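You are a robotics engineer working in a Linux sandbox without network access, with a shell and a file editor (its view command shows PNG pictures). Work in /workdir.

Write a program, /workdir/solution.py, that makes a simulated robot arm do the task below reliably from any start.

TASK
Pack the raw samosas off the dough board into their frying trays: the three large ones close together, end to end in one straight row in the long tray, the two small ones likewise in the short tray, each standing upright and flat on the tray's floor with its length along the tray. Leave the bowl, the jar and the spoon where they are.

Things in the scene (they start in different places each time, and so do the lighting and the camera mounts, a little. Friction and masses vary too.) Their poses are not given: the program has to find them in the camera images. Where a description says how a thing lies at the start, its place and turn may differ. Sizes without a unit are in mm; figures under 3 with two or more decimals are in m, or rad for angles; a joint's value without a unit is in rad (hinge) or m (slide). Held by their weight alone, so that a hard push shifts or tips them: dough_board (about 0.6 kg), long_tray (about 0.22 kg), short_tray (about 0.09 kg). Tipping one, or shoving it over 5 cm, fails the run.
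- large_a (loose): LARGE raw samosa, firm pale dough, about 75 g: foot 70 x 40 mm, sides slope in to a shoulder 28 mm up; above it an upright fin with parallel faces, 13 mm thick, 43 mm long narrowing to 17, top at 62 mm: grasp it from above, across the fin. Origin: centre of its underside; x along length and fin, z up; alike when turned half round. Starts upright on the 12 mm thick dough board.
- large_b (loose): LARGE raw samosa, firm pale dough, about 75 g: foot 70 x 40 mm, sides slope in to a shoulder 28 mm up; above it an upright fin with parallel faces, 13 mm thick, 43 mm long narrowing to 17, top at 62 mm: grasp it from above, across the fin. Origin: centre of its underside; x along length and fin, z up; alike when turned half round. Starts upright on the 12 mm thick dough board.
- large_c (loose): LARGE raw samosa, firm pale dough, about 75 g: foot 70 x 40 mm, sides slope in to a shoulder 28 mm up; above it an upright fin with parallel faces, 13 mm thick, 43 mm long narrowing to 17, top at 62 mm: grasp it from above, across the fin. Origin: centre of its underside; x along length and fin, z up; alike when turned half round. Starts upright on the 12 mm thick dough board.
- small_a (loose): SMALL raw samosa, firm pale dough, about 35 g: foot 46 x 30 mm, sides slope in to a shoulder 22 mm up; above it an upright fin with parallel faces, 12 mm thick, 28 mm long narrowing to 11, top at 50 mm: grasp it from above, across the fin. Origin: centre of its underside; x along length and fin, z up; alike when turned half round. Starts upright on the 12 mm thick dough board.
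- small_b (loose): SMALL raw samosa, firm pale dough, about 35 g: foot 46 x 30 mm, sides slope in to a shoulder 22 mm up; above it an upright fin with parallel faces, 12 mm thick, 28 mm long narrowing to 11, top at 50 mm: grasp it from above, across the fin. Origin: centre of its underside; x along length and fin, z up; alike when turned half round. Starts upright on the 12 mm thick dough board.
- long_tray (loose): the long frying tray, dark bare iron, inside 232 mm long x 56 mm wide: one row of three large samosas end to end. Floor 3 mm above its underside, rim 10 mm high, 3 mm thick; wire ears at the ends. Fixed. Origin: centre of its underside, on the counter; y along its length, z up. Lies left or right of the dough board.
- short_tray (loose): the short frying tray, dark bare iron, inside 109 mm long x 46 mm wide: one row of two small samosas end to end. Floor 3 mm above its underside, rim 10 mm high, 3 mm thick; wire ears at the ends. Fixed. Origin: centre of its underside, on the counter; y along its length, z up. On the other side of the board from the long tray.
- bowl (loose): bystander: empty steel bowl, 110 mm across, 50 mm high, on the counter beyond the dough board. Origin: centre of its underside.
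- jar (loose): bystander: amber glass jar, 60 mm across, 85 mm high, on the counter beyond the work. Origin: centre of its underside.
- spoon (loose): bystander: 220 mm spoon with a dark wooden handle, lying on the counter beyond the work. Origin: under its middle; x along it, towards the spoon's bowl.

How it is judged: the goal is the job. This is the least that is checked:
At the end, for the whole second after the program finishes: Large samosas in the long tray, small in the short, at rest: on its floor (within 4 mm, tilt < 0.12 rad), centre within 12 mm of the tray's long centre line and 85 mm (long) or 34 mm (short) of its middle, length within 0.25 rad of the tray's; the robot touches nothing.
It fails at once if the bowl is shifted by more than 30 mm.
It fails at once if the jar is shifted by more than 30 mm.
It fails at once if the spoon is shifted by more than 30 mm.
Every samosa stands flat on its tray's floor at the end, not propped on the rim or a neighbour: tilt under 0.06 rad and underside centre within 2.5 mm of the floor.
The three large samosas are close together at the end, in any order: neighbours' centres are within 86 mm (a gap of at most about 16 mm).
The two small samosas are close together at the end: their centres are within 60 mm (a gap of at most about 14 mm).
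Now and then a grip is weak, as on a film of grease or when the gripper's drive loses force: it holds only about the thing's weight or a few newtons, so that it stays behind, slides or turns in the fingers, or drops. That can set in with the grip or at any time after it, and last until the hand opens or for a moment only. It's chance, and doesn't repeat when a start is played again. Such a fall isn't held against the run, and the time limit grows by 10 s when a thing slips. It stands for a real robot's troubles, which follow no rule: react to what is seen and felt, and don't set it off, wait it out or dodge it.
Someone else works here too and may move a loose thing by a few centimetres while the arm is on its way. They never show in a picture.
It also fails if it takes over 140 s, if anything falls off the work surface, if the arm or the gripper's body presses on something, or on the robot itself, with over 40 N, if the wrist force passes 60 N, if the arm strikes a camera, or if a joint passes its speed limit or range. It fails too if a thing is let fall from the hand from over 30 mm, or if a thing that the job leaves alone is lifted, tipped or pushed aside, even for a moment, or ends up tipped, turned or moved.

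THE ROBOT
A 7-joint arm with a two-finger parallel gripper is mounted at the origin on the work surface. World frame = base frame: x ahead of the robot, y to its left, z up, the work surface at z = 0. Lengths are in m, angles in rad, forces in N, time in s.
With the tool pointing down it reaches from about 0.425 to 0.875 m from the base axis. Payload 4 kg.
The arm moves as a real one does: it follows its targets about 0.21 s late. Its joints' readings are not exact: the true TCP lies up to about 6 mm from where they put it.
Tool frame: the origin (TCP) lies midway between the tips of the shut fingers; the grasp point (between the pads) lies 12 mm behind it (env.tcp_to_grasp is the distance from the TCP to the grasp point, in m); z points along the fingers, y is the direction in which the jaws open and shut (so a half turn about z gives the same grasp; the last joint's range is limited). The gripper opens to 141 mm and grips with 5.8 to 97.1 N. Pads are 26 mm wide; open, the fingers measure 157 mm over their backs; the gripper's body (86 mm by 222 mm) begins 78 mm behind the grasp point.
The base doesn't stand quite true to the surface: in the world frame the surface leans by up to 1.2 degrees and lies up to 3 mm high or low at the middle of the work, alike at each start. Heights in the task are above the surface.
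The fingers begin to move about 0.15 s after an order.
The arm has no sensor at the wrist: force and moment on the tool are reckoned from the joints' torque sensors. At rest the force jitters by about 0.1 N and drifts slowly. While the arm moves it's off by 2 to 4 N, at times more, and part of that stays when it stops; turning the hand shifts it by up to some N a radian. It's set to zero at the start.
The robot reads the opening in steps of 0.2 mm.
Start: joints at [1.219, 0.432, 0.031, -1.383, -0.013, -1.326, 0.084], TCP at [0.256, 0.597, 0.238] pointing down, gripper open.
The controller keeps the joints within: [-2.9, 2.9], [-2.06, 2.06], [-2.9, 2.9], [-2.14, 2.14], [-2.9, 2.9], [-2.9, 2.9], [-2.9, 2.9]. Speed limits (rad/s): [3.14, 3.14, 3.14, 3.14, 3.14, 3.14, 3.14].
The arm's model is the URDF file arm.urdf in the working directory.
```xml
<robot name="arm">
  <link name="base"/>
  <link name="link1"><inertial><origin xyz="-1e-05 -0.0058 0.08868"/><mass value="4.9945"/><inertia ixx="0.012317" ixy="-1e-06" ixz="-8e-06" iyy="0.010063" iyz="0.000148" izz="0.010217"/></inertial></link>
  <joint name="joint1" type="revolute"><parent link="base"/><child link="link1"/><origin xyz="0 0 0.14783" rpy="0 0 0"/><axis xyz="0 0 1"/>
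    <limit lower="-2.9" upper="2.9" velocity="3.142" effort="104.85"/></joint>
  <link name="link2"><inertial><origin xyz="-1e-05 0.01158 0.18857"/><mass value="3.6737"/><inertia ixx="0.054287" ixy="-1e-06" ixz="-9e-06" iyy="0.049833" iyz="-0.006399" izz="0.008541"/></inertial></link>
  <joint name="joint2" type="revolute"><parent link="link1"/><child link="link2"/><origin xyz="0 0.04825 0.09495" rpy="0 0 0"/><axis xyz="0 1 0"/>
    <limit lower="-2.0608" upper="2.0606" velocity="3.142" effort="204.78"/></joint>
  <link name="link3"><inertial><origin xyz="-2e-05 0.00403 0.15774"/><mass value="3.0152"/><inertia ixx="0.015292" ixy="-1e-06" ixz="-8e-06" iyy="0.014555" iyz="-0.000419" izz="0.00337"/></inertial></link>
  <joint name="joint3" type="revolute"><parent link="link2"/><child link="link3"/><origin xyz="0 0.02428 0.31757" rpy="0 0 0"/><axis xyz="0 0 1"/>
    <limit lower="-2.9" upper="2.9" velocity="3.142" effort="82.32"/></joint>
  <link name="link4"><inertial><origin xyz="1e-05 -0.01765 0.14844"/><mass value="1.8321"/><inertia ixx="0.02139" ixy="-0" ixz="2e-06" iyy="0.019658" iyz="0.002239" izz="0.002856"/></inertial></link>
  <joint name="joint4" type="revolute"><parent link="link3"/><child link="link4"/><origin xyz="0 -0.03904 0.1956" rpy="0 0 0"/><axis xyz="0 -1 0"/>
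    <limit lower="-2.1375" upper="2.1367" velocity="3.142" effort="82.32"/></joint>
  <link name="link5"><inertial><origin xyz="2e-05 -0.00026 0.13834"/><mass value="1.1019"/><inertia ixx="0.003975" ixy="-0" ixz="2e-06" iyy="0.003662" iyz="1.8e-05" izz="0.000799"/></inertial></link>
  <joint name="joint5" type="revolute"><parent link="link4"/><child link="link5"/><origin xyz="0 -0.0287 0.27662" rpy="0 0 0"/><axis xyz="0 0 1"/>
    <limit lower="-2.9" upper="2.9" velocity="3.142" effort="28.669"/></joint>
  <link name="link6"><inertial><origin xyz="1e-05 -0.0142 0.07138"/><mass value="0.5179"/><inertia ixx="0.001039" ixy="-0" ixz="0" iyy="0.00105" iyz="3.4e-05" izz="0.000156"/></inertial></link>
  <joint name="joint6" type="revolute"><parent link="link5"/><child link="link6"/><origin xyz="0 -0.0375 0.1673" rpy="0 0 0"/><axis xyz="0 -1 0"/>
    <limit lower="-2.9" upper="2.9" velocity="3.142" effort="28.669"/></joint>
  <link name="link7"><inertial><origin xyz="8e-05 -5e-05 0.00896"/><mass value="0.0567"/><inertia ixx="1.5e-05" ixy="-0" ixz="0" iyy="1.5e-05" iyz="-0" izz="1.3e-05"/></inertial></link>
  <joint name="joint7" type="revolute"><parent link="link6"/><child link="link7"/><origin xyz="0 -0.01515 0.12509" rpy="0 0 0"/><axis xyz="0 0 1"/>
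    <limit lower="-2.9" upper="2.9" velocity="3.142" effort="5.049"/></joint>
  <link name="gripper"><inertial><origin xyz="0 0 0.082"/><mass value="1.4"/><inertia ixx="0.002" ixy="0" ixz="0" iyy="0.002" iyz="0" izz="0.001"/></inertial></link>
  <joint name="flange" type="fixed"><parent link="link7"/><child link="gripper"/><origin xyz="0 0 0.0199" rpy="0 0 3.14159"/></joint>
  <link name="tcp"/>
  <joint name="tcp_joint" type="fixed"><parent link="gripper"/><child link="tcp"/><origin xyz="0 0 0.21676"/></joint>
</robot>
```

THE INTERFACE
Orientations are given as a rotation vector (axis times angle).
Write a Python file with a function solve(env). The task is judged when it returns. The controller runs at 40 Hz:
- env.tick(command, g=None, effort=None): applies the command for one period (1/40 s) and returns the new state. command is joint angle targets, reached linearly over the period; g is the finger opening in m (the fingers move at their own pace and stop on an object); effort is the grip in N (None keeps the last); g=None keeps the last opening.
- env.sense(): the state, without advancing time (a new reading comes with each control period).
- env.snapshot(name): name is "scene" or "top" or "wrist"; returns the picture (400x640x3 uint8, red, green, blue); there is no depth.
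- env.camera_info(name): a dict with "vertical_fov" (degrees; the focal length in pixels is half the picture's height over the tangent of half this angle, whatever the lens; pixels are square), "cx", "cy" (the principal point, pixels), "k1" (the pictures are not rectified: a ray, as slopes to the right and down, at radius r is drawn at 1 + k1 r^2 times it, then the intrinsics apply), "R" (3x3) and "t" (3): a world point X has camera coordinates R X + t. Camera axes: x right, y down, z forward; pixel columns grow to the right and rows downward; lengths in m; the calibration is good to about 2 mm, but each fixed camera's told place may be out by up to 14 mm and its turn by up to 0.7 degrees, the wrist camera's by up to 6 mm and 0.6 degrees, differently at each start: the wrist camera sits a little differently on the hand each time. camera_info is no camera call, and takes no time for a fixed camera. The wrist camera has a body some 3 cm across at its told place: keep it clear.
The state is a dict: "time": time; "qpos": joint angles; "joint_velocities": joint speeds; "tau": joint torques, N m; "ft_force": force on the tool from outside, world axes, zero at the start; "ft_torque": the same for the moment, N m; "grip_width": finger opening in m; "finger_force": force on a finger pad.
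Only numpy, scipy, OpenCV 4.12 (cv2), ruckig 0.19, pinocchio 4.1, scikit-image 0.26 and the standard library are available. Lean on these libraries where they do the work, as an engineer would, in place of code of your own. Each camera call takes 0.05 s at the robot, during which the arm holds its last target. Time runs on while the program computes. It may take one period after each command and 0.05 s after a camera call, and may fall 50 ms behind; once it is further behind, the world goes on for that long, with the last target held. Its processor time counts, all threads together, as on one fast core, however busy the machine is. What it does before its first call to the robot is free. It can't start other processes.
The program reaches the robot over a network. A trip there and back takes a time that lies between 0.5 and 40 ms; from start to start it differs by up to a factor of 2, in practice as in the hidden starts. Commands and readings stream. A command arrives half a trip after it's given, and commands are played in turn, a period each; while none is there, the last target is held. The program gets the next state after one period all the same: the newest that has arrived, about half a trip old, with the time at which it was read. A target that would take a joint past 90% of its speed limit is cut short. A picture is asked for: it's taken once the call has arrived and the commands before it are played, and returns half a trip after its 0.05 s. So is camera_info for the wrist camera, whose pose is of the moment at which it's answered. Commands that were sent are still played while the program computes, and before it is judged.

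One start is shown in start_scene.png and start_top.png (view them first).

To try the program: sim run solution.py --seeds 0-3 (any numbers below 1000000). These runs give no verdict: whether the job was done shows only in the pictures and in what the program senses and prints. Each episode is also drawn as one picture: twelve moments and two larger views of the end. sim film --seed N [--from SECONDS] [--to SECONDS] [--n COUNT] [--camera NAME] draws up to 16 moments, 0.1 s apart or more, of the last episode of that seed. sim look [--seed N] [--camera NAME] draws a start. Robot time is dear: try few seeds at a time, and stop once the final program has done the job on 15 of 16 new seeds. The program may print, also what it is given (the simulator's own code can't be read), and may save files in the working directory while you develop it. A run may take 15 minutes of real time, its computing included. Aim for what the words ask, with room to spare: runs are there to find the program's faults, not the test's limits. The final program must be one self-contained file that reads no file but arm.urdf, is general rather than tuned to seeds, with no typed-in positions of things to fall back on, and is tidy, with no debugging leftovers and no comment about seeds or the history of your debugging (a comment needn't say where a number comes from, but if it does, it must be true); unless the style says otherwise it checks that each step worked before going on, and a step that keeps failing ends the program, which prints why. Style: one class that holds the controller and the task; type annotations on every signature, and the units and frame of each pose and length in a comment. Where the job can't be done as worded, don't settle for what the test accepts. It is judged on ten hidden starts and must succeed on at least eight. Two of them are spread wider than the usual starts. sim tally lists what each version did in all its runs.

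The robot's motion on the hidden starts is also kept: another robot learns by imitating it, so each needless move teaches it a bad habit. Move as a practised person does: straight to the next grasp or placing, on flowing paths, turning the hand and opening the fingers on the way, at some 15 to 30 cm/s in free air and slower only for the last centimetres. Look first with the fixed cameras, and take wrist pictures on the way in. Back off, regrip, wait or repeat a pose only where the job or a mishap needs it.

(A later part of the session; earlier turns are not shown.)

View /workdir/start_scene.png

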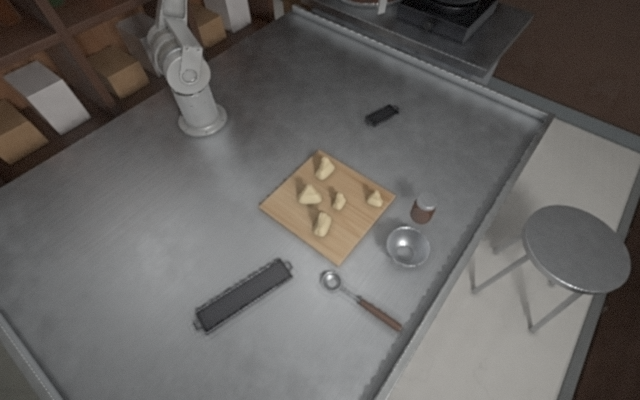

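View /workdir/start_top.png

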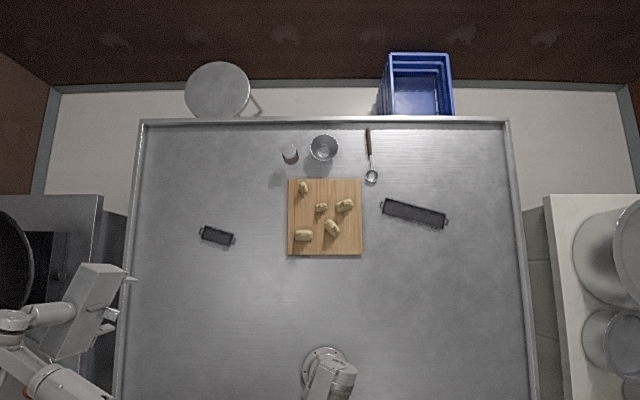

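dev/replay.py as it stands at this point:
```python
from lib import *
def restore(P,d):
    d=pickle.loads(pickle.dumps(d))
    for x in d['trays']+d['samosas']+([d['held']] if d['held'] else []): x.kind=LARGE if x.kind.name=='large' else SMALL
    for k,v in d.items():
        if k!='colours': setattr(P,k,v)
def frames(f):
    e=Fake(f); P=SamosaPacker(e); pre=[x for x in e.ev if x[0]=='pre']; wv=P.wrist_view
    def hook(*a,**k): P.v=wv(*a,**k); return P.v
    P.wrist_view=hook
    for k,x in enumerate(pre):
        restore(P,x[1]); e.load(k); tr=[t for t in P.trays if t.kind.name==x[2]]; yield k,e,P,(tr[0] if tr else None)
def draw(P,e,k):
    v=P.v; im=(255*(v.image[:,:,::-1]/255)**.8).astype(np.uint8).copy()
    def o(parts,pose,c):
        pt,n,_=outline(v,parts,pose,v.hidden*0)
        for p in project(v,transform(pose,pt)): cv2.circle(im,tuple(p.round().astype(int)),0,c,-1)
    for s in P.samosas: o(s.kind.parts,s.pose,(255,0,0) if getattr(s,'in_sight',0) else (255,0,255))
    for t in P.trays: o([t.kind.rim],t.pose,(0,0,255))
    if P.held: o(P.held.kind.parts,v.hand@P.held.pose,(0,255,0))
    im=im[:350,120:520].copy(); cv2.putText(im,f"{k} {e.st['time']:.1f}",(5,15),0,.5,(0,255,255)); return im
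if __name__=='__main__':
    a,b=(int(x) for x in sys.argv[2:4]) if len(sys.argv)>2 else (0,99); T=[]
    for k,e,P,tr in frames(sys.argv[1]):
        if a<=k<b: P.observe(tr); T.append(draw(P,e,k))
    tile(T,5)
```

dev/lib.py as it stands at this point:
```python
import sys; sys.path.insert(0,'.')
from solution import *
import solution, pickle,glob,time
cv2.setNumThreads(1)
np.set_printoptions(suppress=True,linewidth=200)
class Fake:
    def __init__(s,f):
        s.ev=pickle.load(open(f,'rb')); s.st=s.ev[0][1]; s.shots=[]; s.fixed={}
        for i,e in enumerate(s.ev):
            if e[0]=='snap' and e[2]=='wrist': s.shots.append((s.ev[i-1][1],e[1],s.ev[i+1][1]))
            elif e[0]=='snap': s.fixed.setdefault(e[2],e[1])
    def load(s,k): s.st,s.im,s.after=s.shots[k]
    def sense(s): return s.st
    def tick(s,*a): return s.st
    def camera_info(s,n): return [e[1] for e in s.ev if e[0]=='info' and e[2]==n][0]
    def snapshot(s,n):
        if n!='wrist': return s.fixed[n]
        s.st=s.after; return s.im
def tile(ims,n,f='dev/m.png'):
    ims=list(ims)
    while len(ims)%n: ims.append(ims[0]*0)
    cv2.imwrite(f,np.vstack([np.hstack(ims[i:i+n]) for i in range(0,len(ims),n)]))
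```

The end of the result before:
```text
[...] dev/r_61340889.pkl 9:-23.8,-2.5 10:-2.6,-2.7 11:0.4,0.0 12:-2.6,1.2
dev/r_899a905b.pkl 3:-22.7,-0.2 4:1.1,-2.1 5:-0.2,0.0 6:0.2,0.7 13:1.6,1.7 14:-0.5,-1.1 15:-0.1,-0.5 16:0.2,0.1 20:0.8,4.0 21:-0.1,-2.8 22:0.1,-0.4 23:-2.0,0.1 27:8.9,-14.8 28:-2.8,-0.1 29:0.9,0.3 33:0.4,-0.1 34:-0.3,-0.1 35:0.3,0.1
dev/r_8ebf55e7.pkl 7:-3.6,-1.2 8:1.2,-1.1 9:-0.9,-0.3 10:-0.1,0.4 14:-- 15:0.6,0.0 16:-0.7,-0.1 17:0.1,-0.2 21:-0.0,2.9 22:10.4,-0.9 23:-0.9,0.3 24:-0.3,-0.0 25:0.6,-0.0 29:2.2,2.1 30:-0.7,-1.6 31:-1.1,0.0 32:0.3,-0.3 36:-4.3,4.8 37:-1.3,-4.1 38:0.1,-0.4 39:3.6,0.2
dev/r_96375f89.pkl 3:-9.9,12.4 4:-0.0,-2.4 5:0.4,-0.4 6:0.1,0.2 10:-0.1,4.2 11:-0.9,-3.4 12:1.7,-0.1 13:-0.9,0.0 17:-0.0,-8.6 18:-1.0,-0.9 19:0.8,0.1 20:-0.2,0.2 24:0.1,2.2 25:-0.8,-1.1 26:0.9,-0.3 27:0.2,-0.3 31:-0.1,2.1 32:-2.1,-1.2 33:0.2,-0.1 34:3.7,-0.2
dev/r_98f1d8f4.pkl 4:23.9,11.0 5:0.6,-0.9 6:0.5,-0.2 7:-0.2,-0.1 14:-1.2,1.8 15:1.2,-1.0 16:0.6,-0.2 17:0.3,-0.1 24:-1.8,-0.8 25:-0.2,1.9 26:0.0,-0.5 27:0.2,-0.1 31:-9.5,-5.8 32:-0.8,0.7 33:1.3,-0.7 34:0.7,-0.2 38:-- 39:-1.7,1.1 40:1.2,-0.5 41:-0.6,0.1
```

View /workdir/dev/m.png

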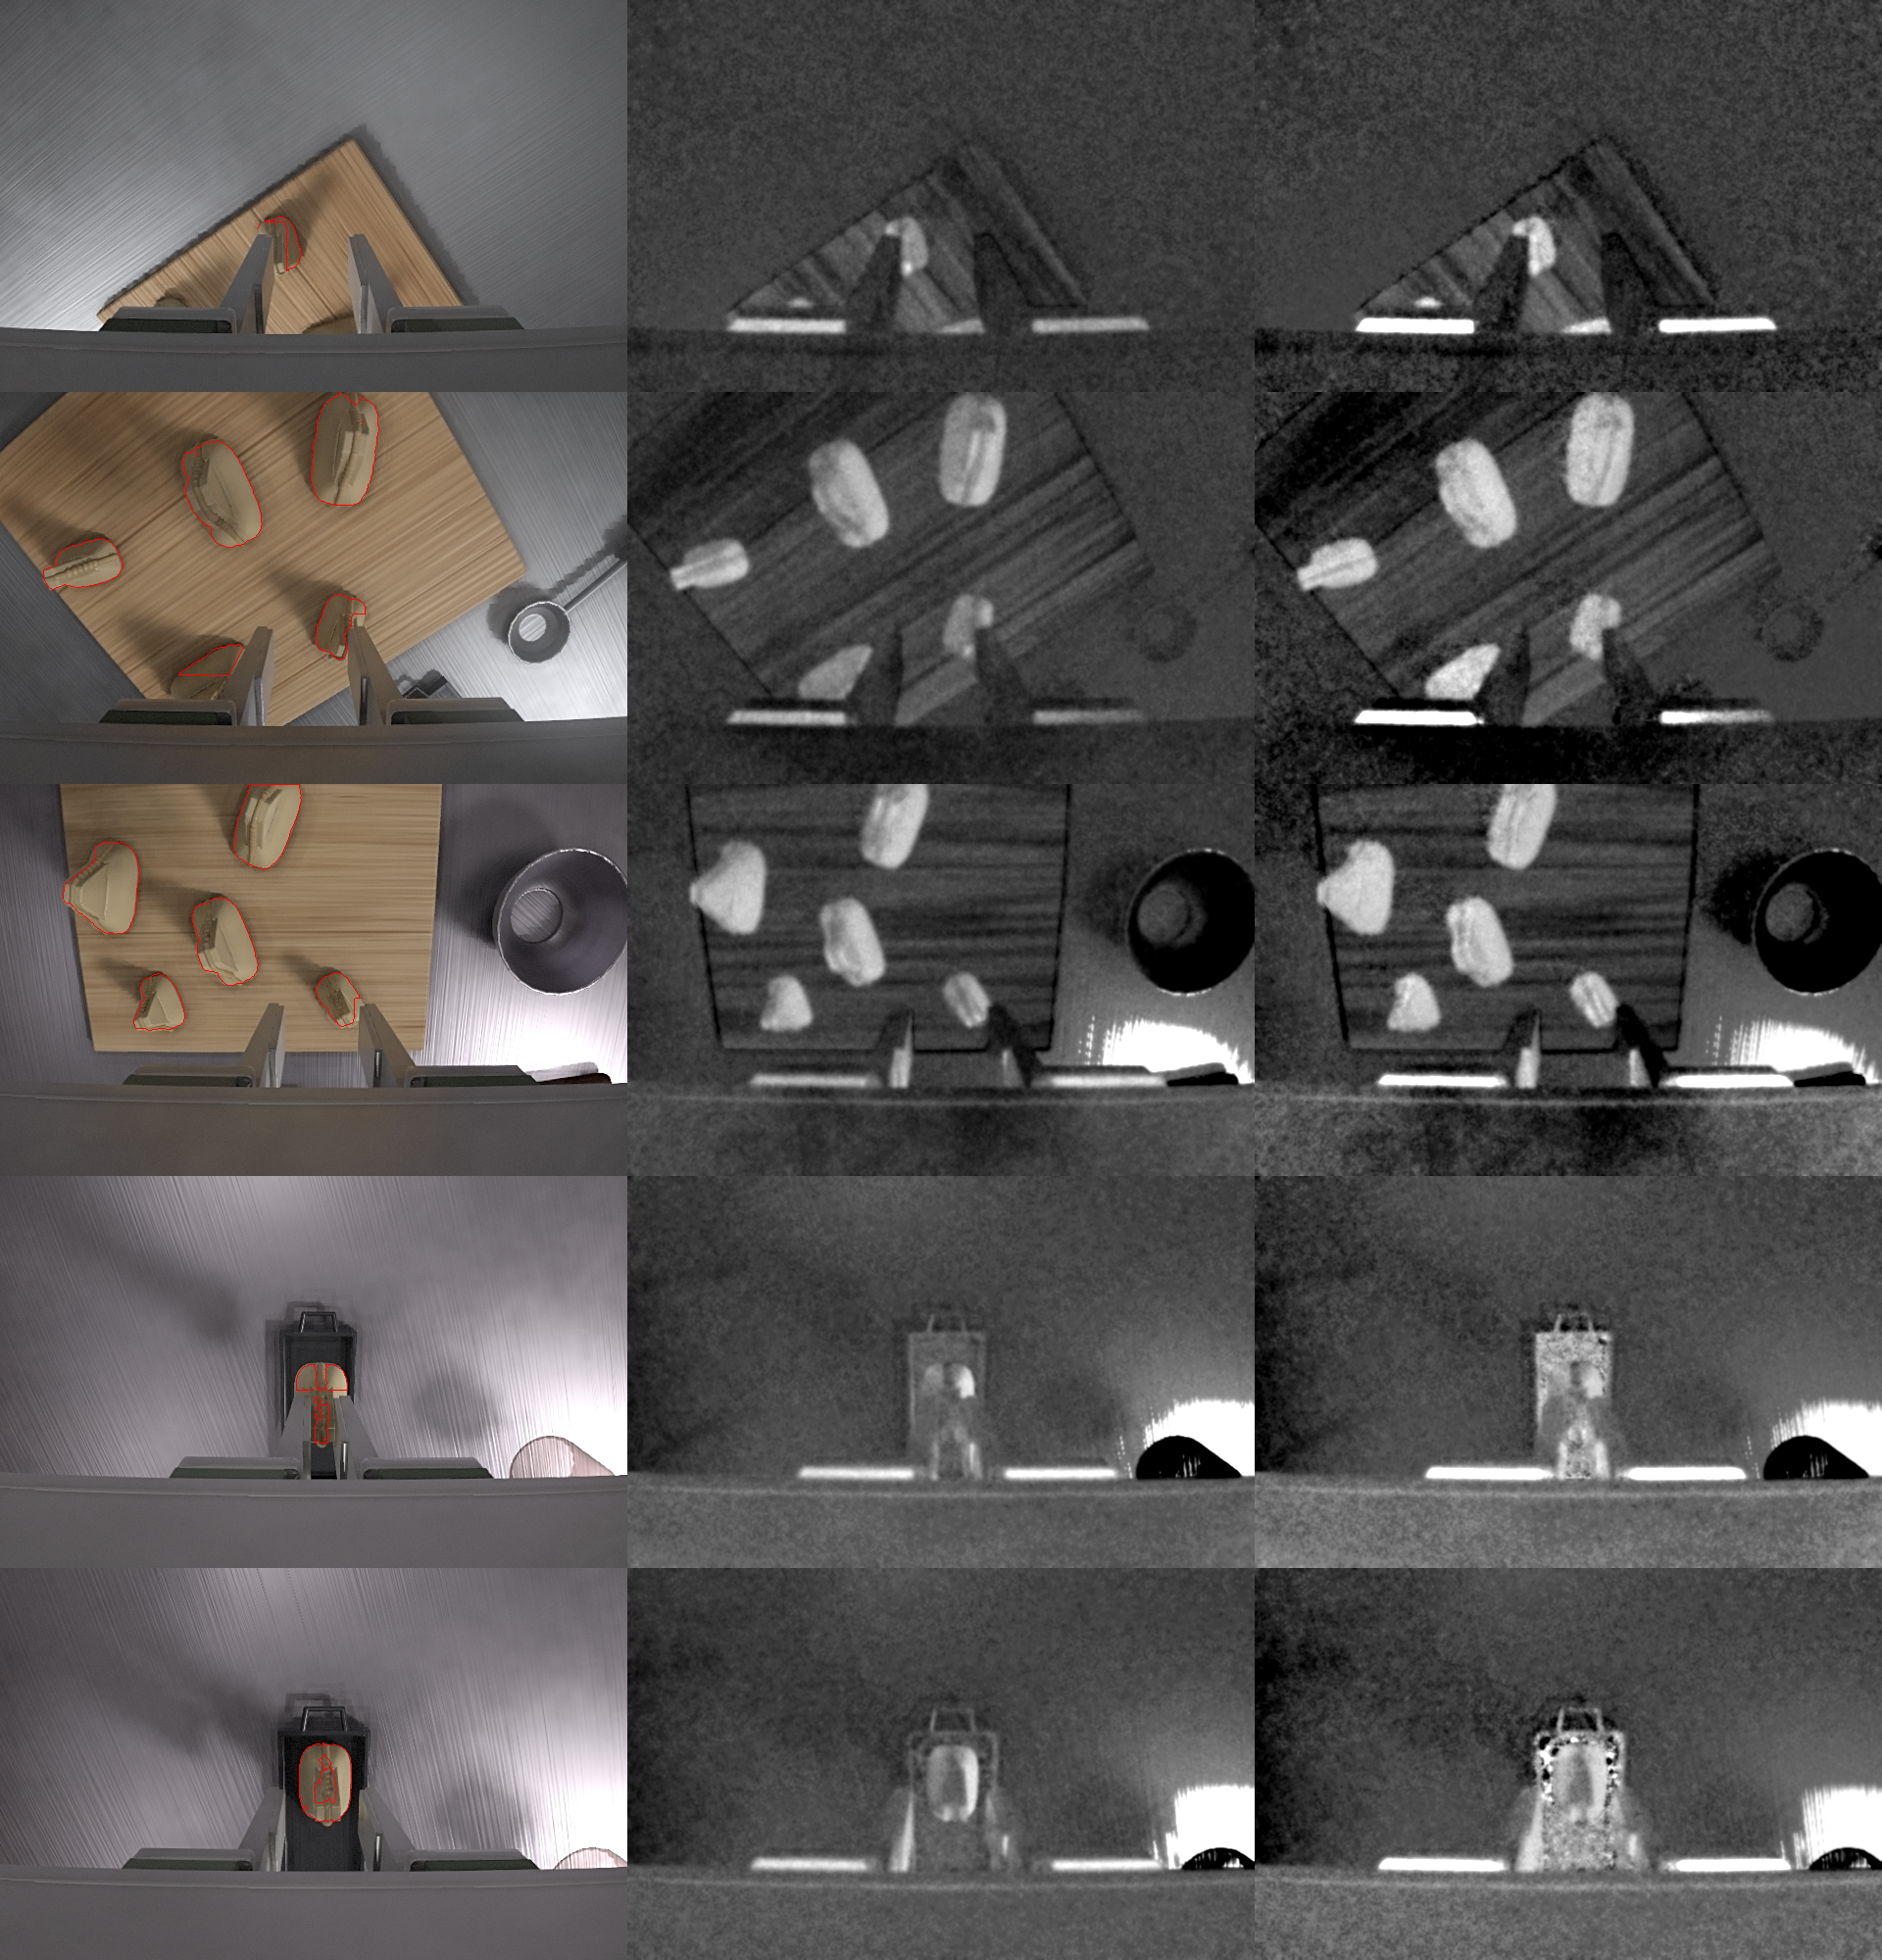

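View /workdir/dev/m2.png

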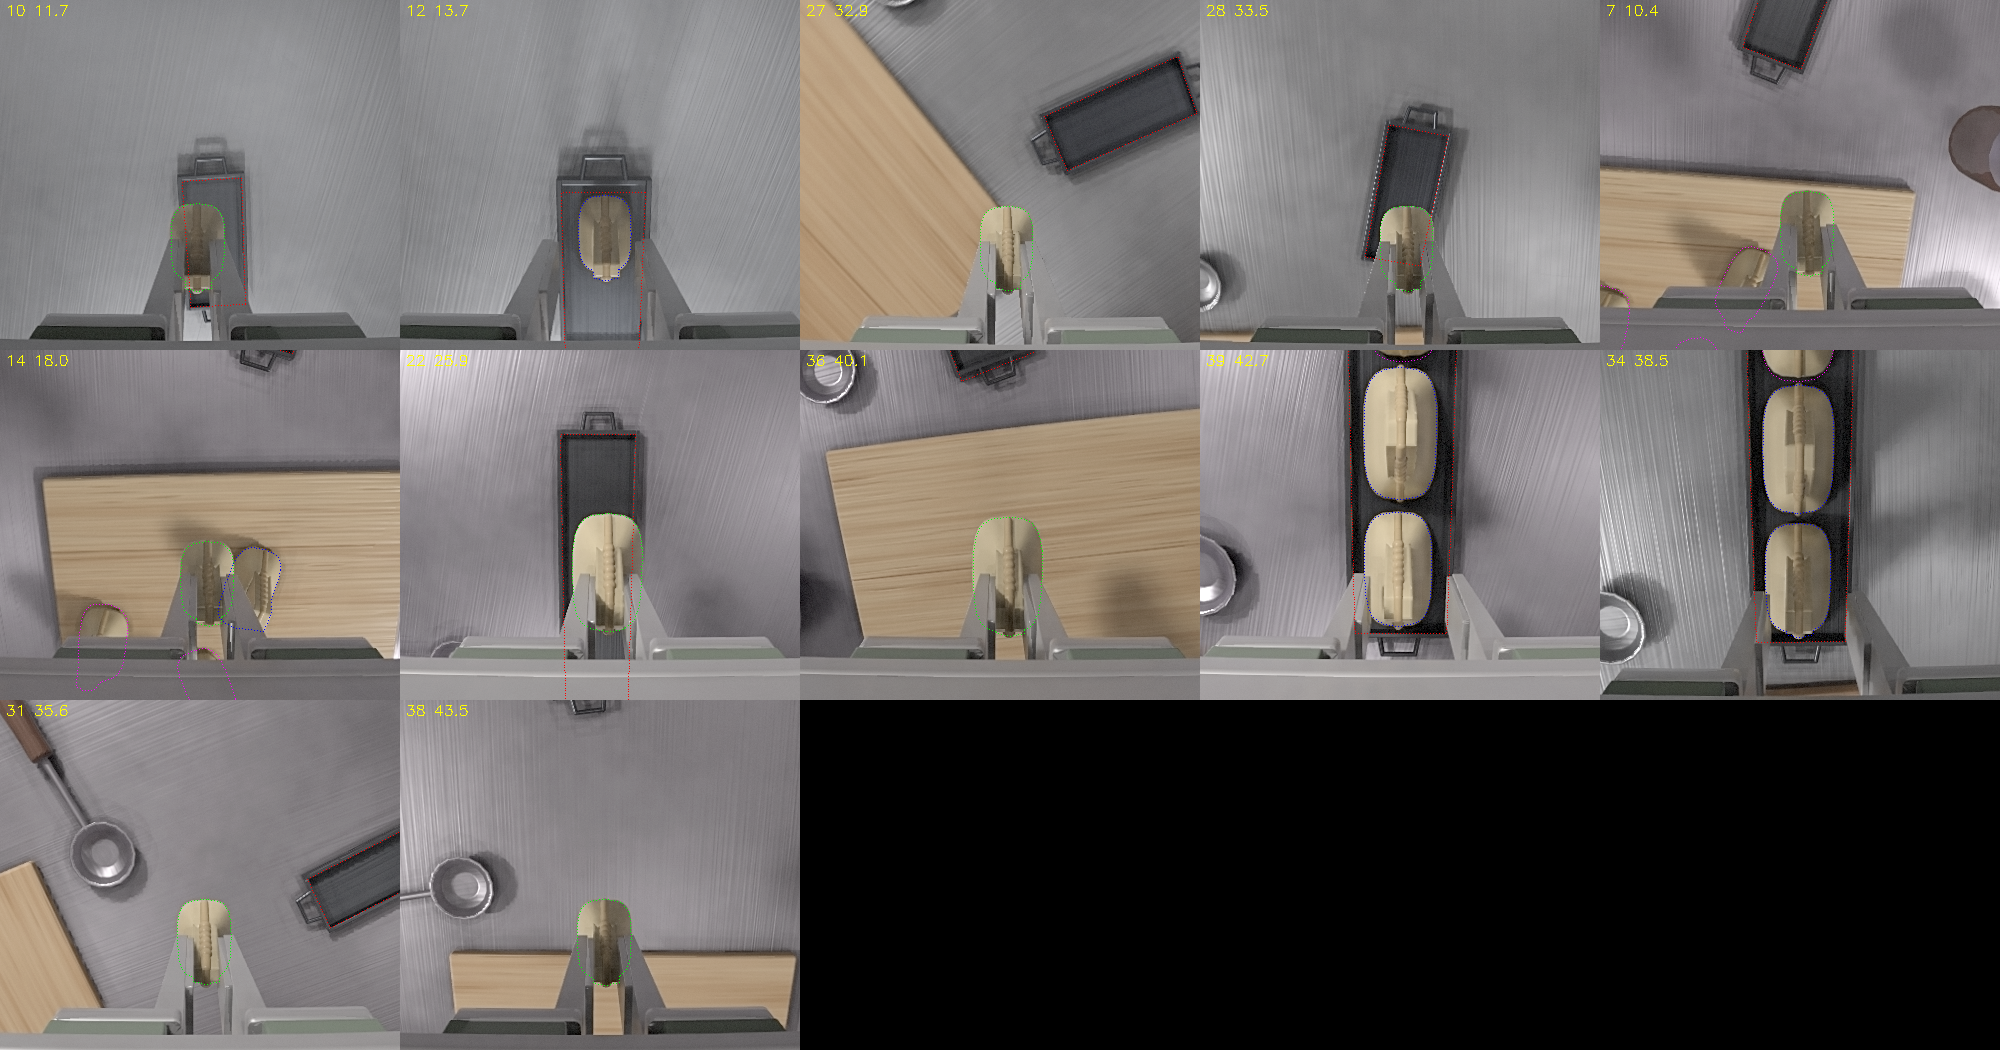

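```bash
cd /workdir; cat > dev/tz.py <<'E'
from replay import *
T=[]
for k,e,P,tr in frames(sys.argv[1]):
    if k not in map(int,sys.argv[2:]): P.wrist_view(); continue
    P.observe(tr); v=P.v; h=int(tr.kind.inside[0]*500); L=np.log(v.light+8)
    m=rim_slopes(v,L,v.hidden|grow(v.warm,3),tr.pose,np.array([h+30,40]))[-60:]
    u=project(v,transform(tr.pose,np.array([h*1e-3,0,.01]))).astype(int); c=cv2.resize(v.image[u[1]-45:u[1]+45,u[0]-60:u[0]+60,::-1],(648,480),interpolation=cv2.INTER_CUBIC)
    o=cv2.cvtColor(cv2.resize(np.hstack([m[::-1,:,0],m[::-1,:,1]])*127+128,None,fx=8,fy=8,interpolation=0).astype(np.uint8),8); cv2.line(o,(0,244),(60,244),(0,0,255)); T.append(np.hstack([c,o]))
tile(T,1)
E
python3 dev/tz.py dev/r_61340889.pkl 10 11 12
```

View /workdir/dev/m.png

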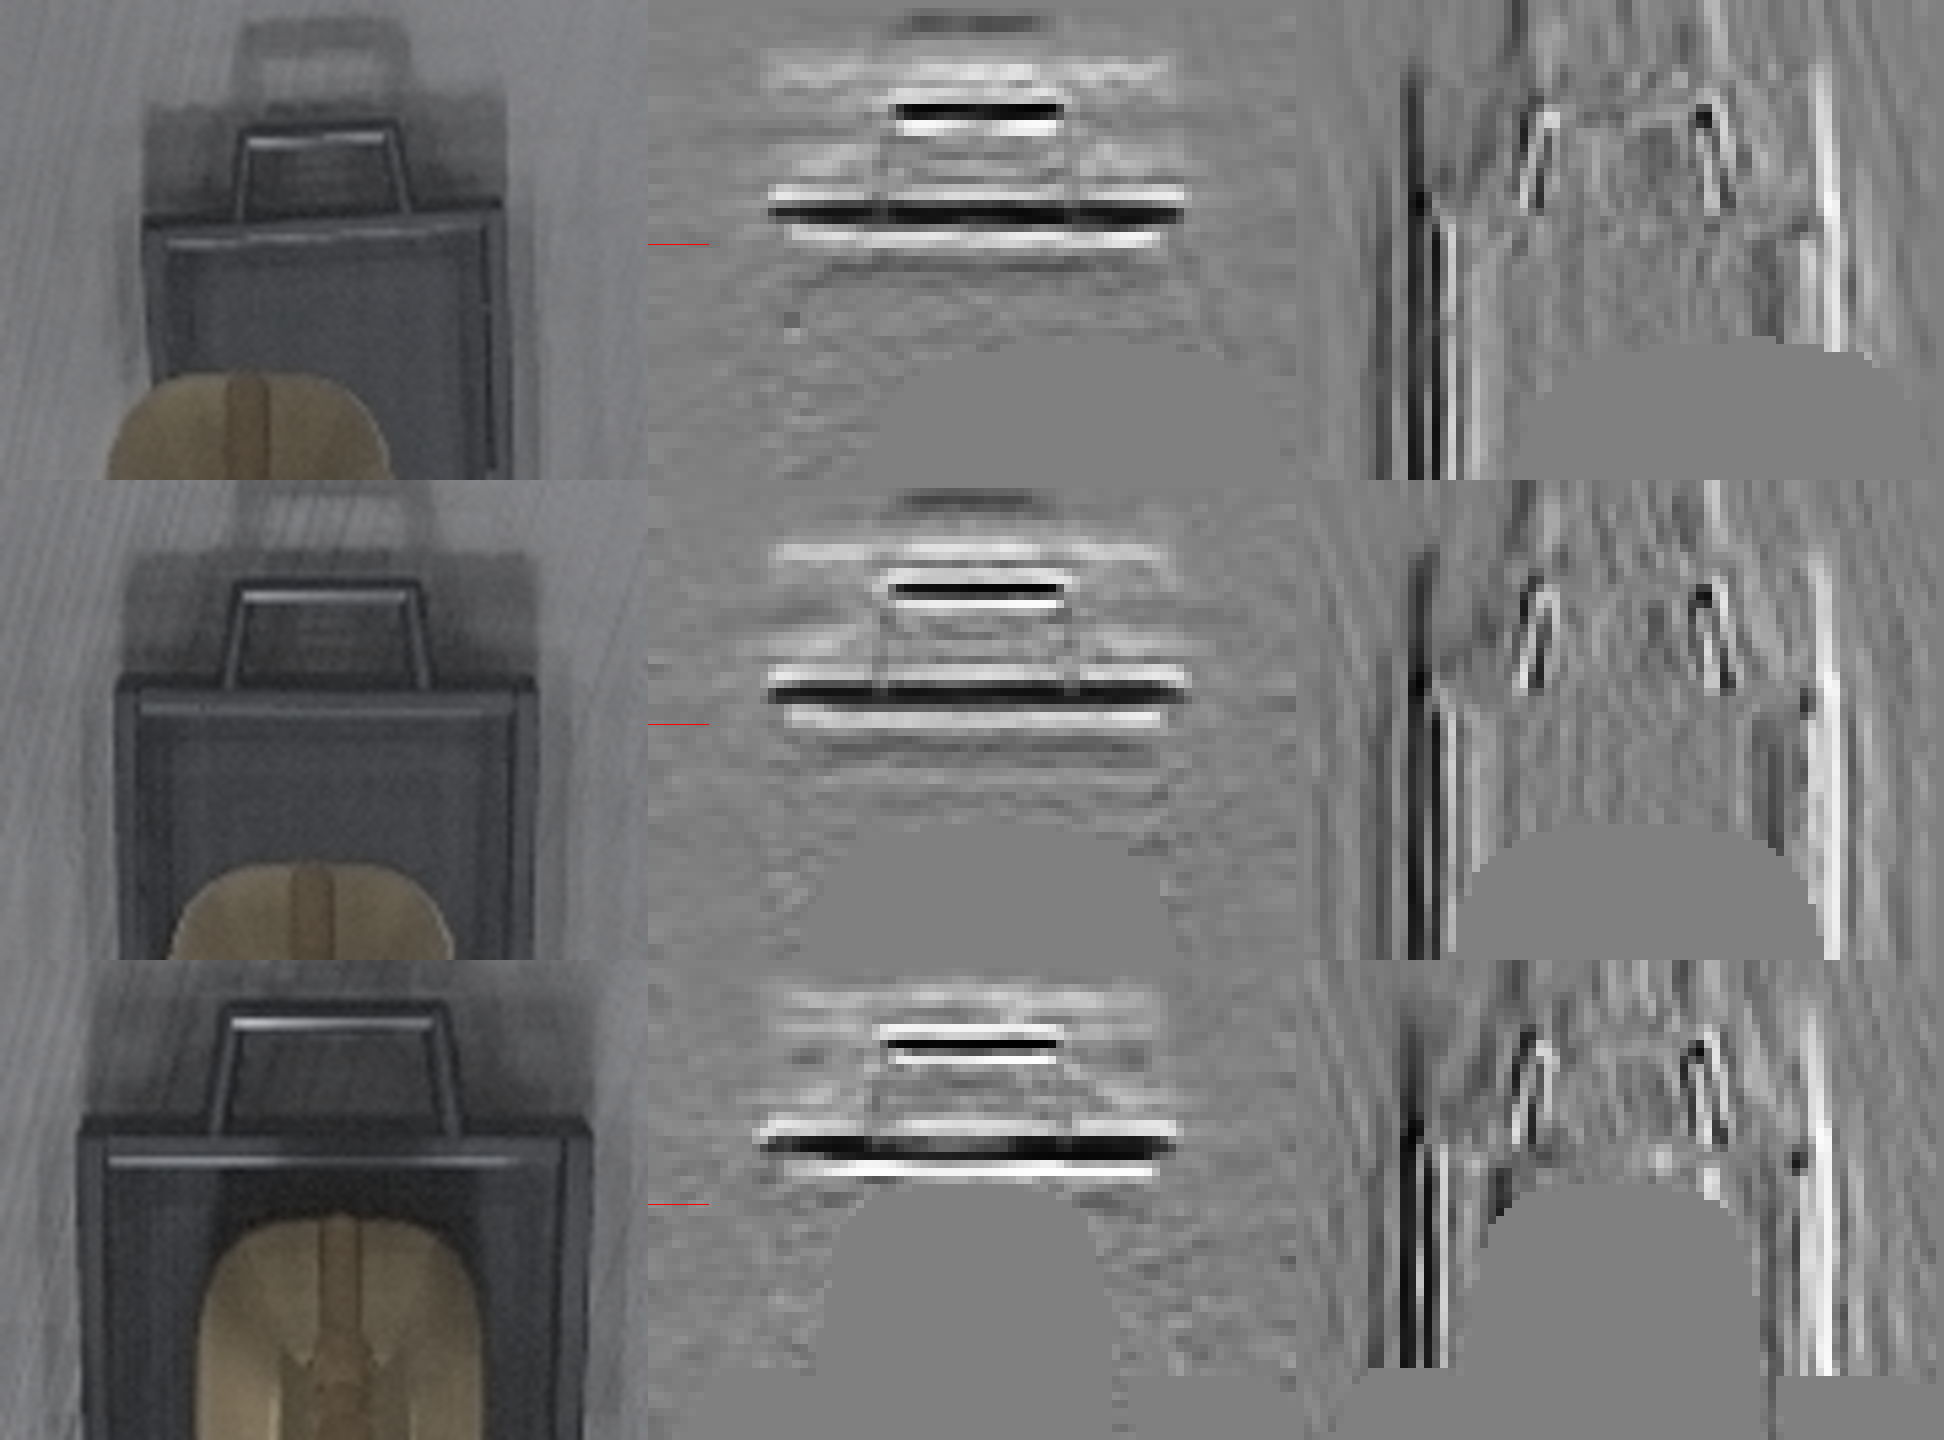

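```bash
cd /workdir; cat > dev/tset.py <<'E'
from replay import *
D=[]
def add(v,tr,pose,tag):
    half=np.ceil(tr.kind.inside/2/MM).astype(int)+[22,5]
    D.append((tag,tr.kind.inside/2/MM,half,rim_slopes(v,np.log(v.light+8),v.hidden|grow(v.warm,3),pose,half+[26,6])))
for f in sorted(glob.glob('dev/r_*')):
    for k,e,P,tr in frames(f):
        if not tr: P.wrist_view(); continue
        P.observe(tr)
        if tr.in_sight: add(P.v,tr,tr.pose@make_pose([.004*('61340889' in f and k==12),0,0]),f[6:10]+f':{k}')
for f in sorted(glob.glob('dev/p2_*')):
    e=Fake(f); P=SamosaPacker(e); P.survey(); a,b=sorted(P.trays,key=lambda t:-t.pose[1,3])
    for k in (2,3,4): e.load(k); P.wrist_view()
    for k in (0,1,8,9):
        e.load(k); v=P.wrist_view(); tr=a if k<2 else b
        if not (k==1 and '8ebf' in f): tr.pose=fit_tray(v,tr.kind,tr.pose).pose
        add(v,tr,tr.pose,'p'+f[7:11]+f':{k}')
pickle.dump(D,open('dev/tset.pk','wb'))
E
python3 dev/tset.py; cat > dev/tl.py <<'E'
from lib import *
from scipy.optimize import minimize
D=pickle.load(open('dev/tset.pk','rb')); offs=np.arange(-14,23); sh=np.arange(-22,23); F=[];B=[];tags=[]
for tag,ins,half,m in D:
    cx,cy=np.array(m.shape[:2])//2; y=abs(np.arange(m.shape[1])-cy); h=int(ins[0]); g=m[...,0]
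    zs=[y<10,(y>=10)&(y<ins[1])]; rows=[g[:,z].sum(1) for z in zs]+[abs(g)[:,z].sum(1) for z in zs]
    f=np.array([np.concatenate([r[cx+d+h+offs]+(1 if i>1 else -1)*r[cx+d-h-offs] for i,r in enumerate(rows)]) for d in sh])
    side=m[...,1]@(np.sign(np.arange(m.shape[1])-cy)*np.interp(y-ins[1],[-8,-6,-2,-1,0,1,2,3,4],[0,-.2,-.2,0,1,0,0,.4,0]))
    if abs(g[cx+h-1:cx+h+18]).sum()+abs(g[cx-h-18:cx-h+1]).sum()<60: continue
    F.append(f); B.append([side[cx+d-h:cx+d+h+1].sum() for d in sh]); tags.append(tag)
F=np.array(F);B=np.array(B); print(F.shape)
def ev(w,name):
    S=F@w+B; mg=S[:,abs(sh)<=2].max(1)-S[:,abs(sh)>2].max(1); o=np.argsort(mg); print(name,np.percentile(mg,[5,10,25,50]).round(0),[(tags[i],round(mg[i]),int(sh[S[i].argmax()])) for i in o[:7]], 'off1',np.mean(abs(sh[S.argmax(1)])>1).round(2))
I=lambda x,y:np.interp(offs,x,y)
rim=I([-24,-20,-2,-1,0,1,2,3,4],[0,-.25,-.25,0,.9,.5,0,.3,0]); ear=I([12,13,14,15,16,17,18],[0,-.8,-.8,0,.8,.8,0])
w0=np.r_[rim+ear,rim,0*rim,0*rim]; ev(w0,'now')
def loss(w):
    S=(F@w+B)/10; S=S+2*(abs(sh)>2); S-=S.max(1,keepdims=True); p=np.exp(S); q=p*(abs(sh)<=1)+1e-300; L=np.log(p.sum(1)/q.sum(1)).sum(); g=np.einsum('nd,ndf->f',p/p.sum(1,keepdims=True)-q/q.sum(1,keepdims=True),F)/10
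    return L+3*(w@w),g+6*w
w=minimize(loss,w0*.3,jac=True).x; ev(w,'learn'); print(np.c_[offs,w.reshape(4,-1).T].round(2))
for a in (.3,.6,1):
    ar=I([-8,-7,-2,-1,0,3,4,6],[-.2,0,0,.3,1,1,.5,0])*a*.6; ae=I([6,7,11,12,13,17,18,19],[0,-.5,-.5,0,1,1,0,-.3])*a
    ev(np.r_[rim+ear*.6,rim,ar+ae,ar],a)
E
python3 dev/tl.py
```

```text
(93, 45, 148)
now [10. 19. 41. 68.] [('6134:12', -25, 6), ('6134:11', -21, 6), ('98f1:6', -2, 5), ('6134:10', 0, 6), ('p8ebf:1', 8, 1), ('15ac:6', 11, 0), ('15ac:20', 15, 1)] off1 0.04
learn [42. 53. 68. 81.] [('8ebf:36', 17, -1), ('15ac:4', 35, 0), ('15ac:20', 35, 0), ('98f1:27', 39, 1), ('p8ebf:1', 39, 1), ('899a:5', 43, 0), ('98f1:6', 45, -1)] off1 0.0
[[-14.     0.    -0.03  -0.08  -0.07]
 [-13.     0.01  -0.02  -0.06  -0.04]
 [-12.     0.01  -0.02  -0.06  -0.12]
 [-11.    -0.01  -0.04  -0.06  -0.15]
 [-10.    -0.07  -0.07  -0.02  -0.1 ]
 [ -9.    -0.06  -0.03  -0.03  -0.09]
 [ -8.     0.01  -0.04   0.01  -0.08]
 [ -7.    -0.03  -0.15  -0.04  -0.22]
 [ -6.    -0.08  -0.3   -0.11  -0.13]
 [ -5.    -0.14  -0.38   0.01   0.08]
 [ -4.    -0.2   -0.48   0.06   0.13]
 [ -3.    -0.05  -0.26  -0.07   0.03]
 [ -2.     0.04  -0.07  -0.04  -0.04]
 [ -1.     0.01   0.35  -0.02   0.27]
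 [  0.     0.21   0.73   0.11   0.55]
 [  1.     0.17   0.54   0.06   0.27]
 [  2.    -0.18  -0.12   0.03   0.15]
 [  3.    -0.08  -0.04   0.1    0.31]
 [  4.     0.13   0.11   0.1    0.21]
 [  5.     0.1    0.08  -0.     0.08]
 [  6.     0.     0.08   0.01   0.03]
 [  7.    -0.01   0.09  -0.03   0.05]
 [  8.    -0.03   0.1   -0.07   0.08]
 [  9.     0.06   0.03  -0.06   0.04]
 [ 10.     0.04   0.02   0.     0.01]
 [ 11.     0.02   0.06  -0.07  -0.01]
 [ 12.    -0.11  -0.01  -0.1   -0.08]
 [ 13.    -0.4   -0.12   0.2   -0.11]
 [ 14.    -0.13  -0.12   0.11  -0.1 ]
 [ 15.     0.03  -0.09   0.05  -0.07]
 [ 16.     0.13   0.02   0.21  -0.  ]
 [ 17.     0.32   0.07   0.23   0.05]
 [ 18.     0.11  -0.03   0.03  -0.01]
 [ 19.    -0.13  -0.06  -0.02  -0.  ]
 [ 20.     0.06   0.05  -0.01   0.07]
 [ 21.     0.18   0.09   0.11   0.1 ]
 [ 22.     0.1    0.03   0.08   0.06]]
0.3 [14. 20. 45. 69.] [('6134:11', -7, 6), ('98f1:6', -2, 6), ('p8ebf:1', 6, 1), ('15ac:6', 10, 0), ('6134:12', 13, 0), ('6134:10', 14, 0), ('p15ac:1', 15, 0)] off1 0.02
0.6 [19. 26. 55. 81.] [('6134:11', 2, 0), ('p8ebf:1', 9, 1), ('98f1:6', 11, -1), ('15ac:6', 17, 0), ('8ebf:29', 18, 0), ('pf35a:9', 19, 0), ('p15ac:1', 23, 0)] off1 0.0
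1 [22. 33. 66. 98.] [('p8ebf:1', 14, 1), ('8ebf:36', 18, -1), ('6134:11', 19, 1), ('98f1:27', 19, 1), ('8ebf:29', 20, 0), ('pf35a:9', 22, 0), ('pf35a:1', 25, 0)] off1 0.0
```

```bash
cd /workdir; cat >> dev/tl.py <<'E'
rs=I([-8,-5,-4,-2,0,1,2],[0,-.5,-.5,0,.9,.6,0]); ra=I([-15,-14,-7,-5,-2,0,2,3,5],[0,-.12,-.12,0,0,.6,.3,.4,0])
es=I([12,13,15,17,18],[0,-.5,0,.5,0]); ea=I([6,7,12,13,17,18],[0,-.15,-.15,.4,.4,0])
ev(np.r_[.4*rs+es,rs,.4*ra+ea,ra],'simple')
E
python3 dev/tl.py | tail -1
cat > dev/slip.py <<'E'
from lib import *
for f in sys.argv[1:]:
    e=Fake(f); P=SamosaPacker(e); T=[x for x in e.ev if x[0]=='tick']; st=0
    for i,x in enumerate(T):
        s=x[1]; 
        n=0 if x[3]>0 else 1 if s['finger_force']>12 else (2 if st in(1,2) and s['grip_width']>.008 else 3 if s['grip_width']<.008 else st)
        if n!=st and (n>1 or st==2): print(f,['open','regained','weak','lost'][n],round(s['time'],2),(P.hand_at(s['qpos'])[:3,3]*1e3).round(),round(T[min(i+3,len(T)-1)][1]['finger_force'],1))
        st=n
E
python3 dev/slip.py dev/r_*; python3 dev/replay.py dev/r_8ebf55e7.pkl 2 7
```

View /workdir/dev/m.png

```text
simple [37. 43. 70. 89.] [('98f1:6', 23, -1), ('8ebf:36', 24, -1), ('6134:11', 33, 1), ('p8ebf:1', 35, 1), ('15ac:4', 37, 0), ('15ac:6', 37, 0), ('p15ac:1', 38, 0)] off1 0.0
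dev/r_899a905b.pkl weak 12.89 [487. -59.  45.] 1.6
dev/r_899a905b.pkl lost 13.29 [484. -59.  79.] 0.0
dev/r_8ebf55e7.pkl weak 5.91 [619. -96.  39.] 1.8
dev/r_8ebf55e7.pkl lost 6.28 [616. -97.  66.] 0.0
dev/r_98f1d8f4.pkl weak 11.98 [465.  26.  47.] 4.5
dev/r_98f1d8f4.pkl lost 12.38 [462.  24.  76.] 0.0
dev/r_98f1d8f4.pkl weak 23.19 [580. -87.  46.] 9.6
dev/r_98f1d8f4.pkl lost 23.57 [578. -88.  76.] 0.0
```

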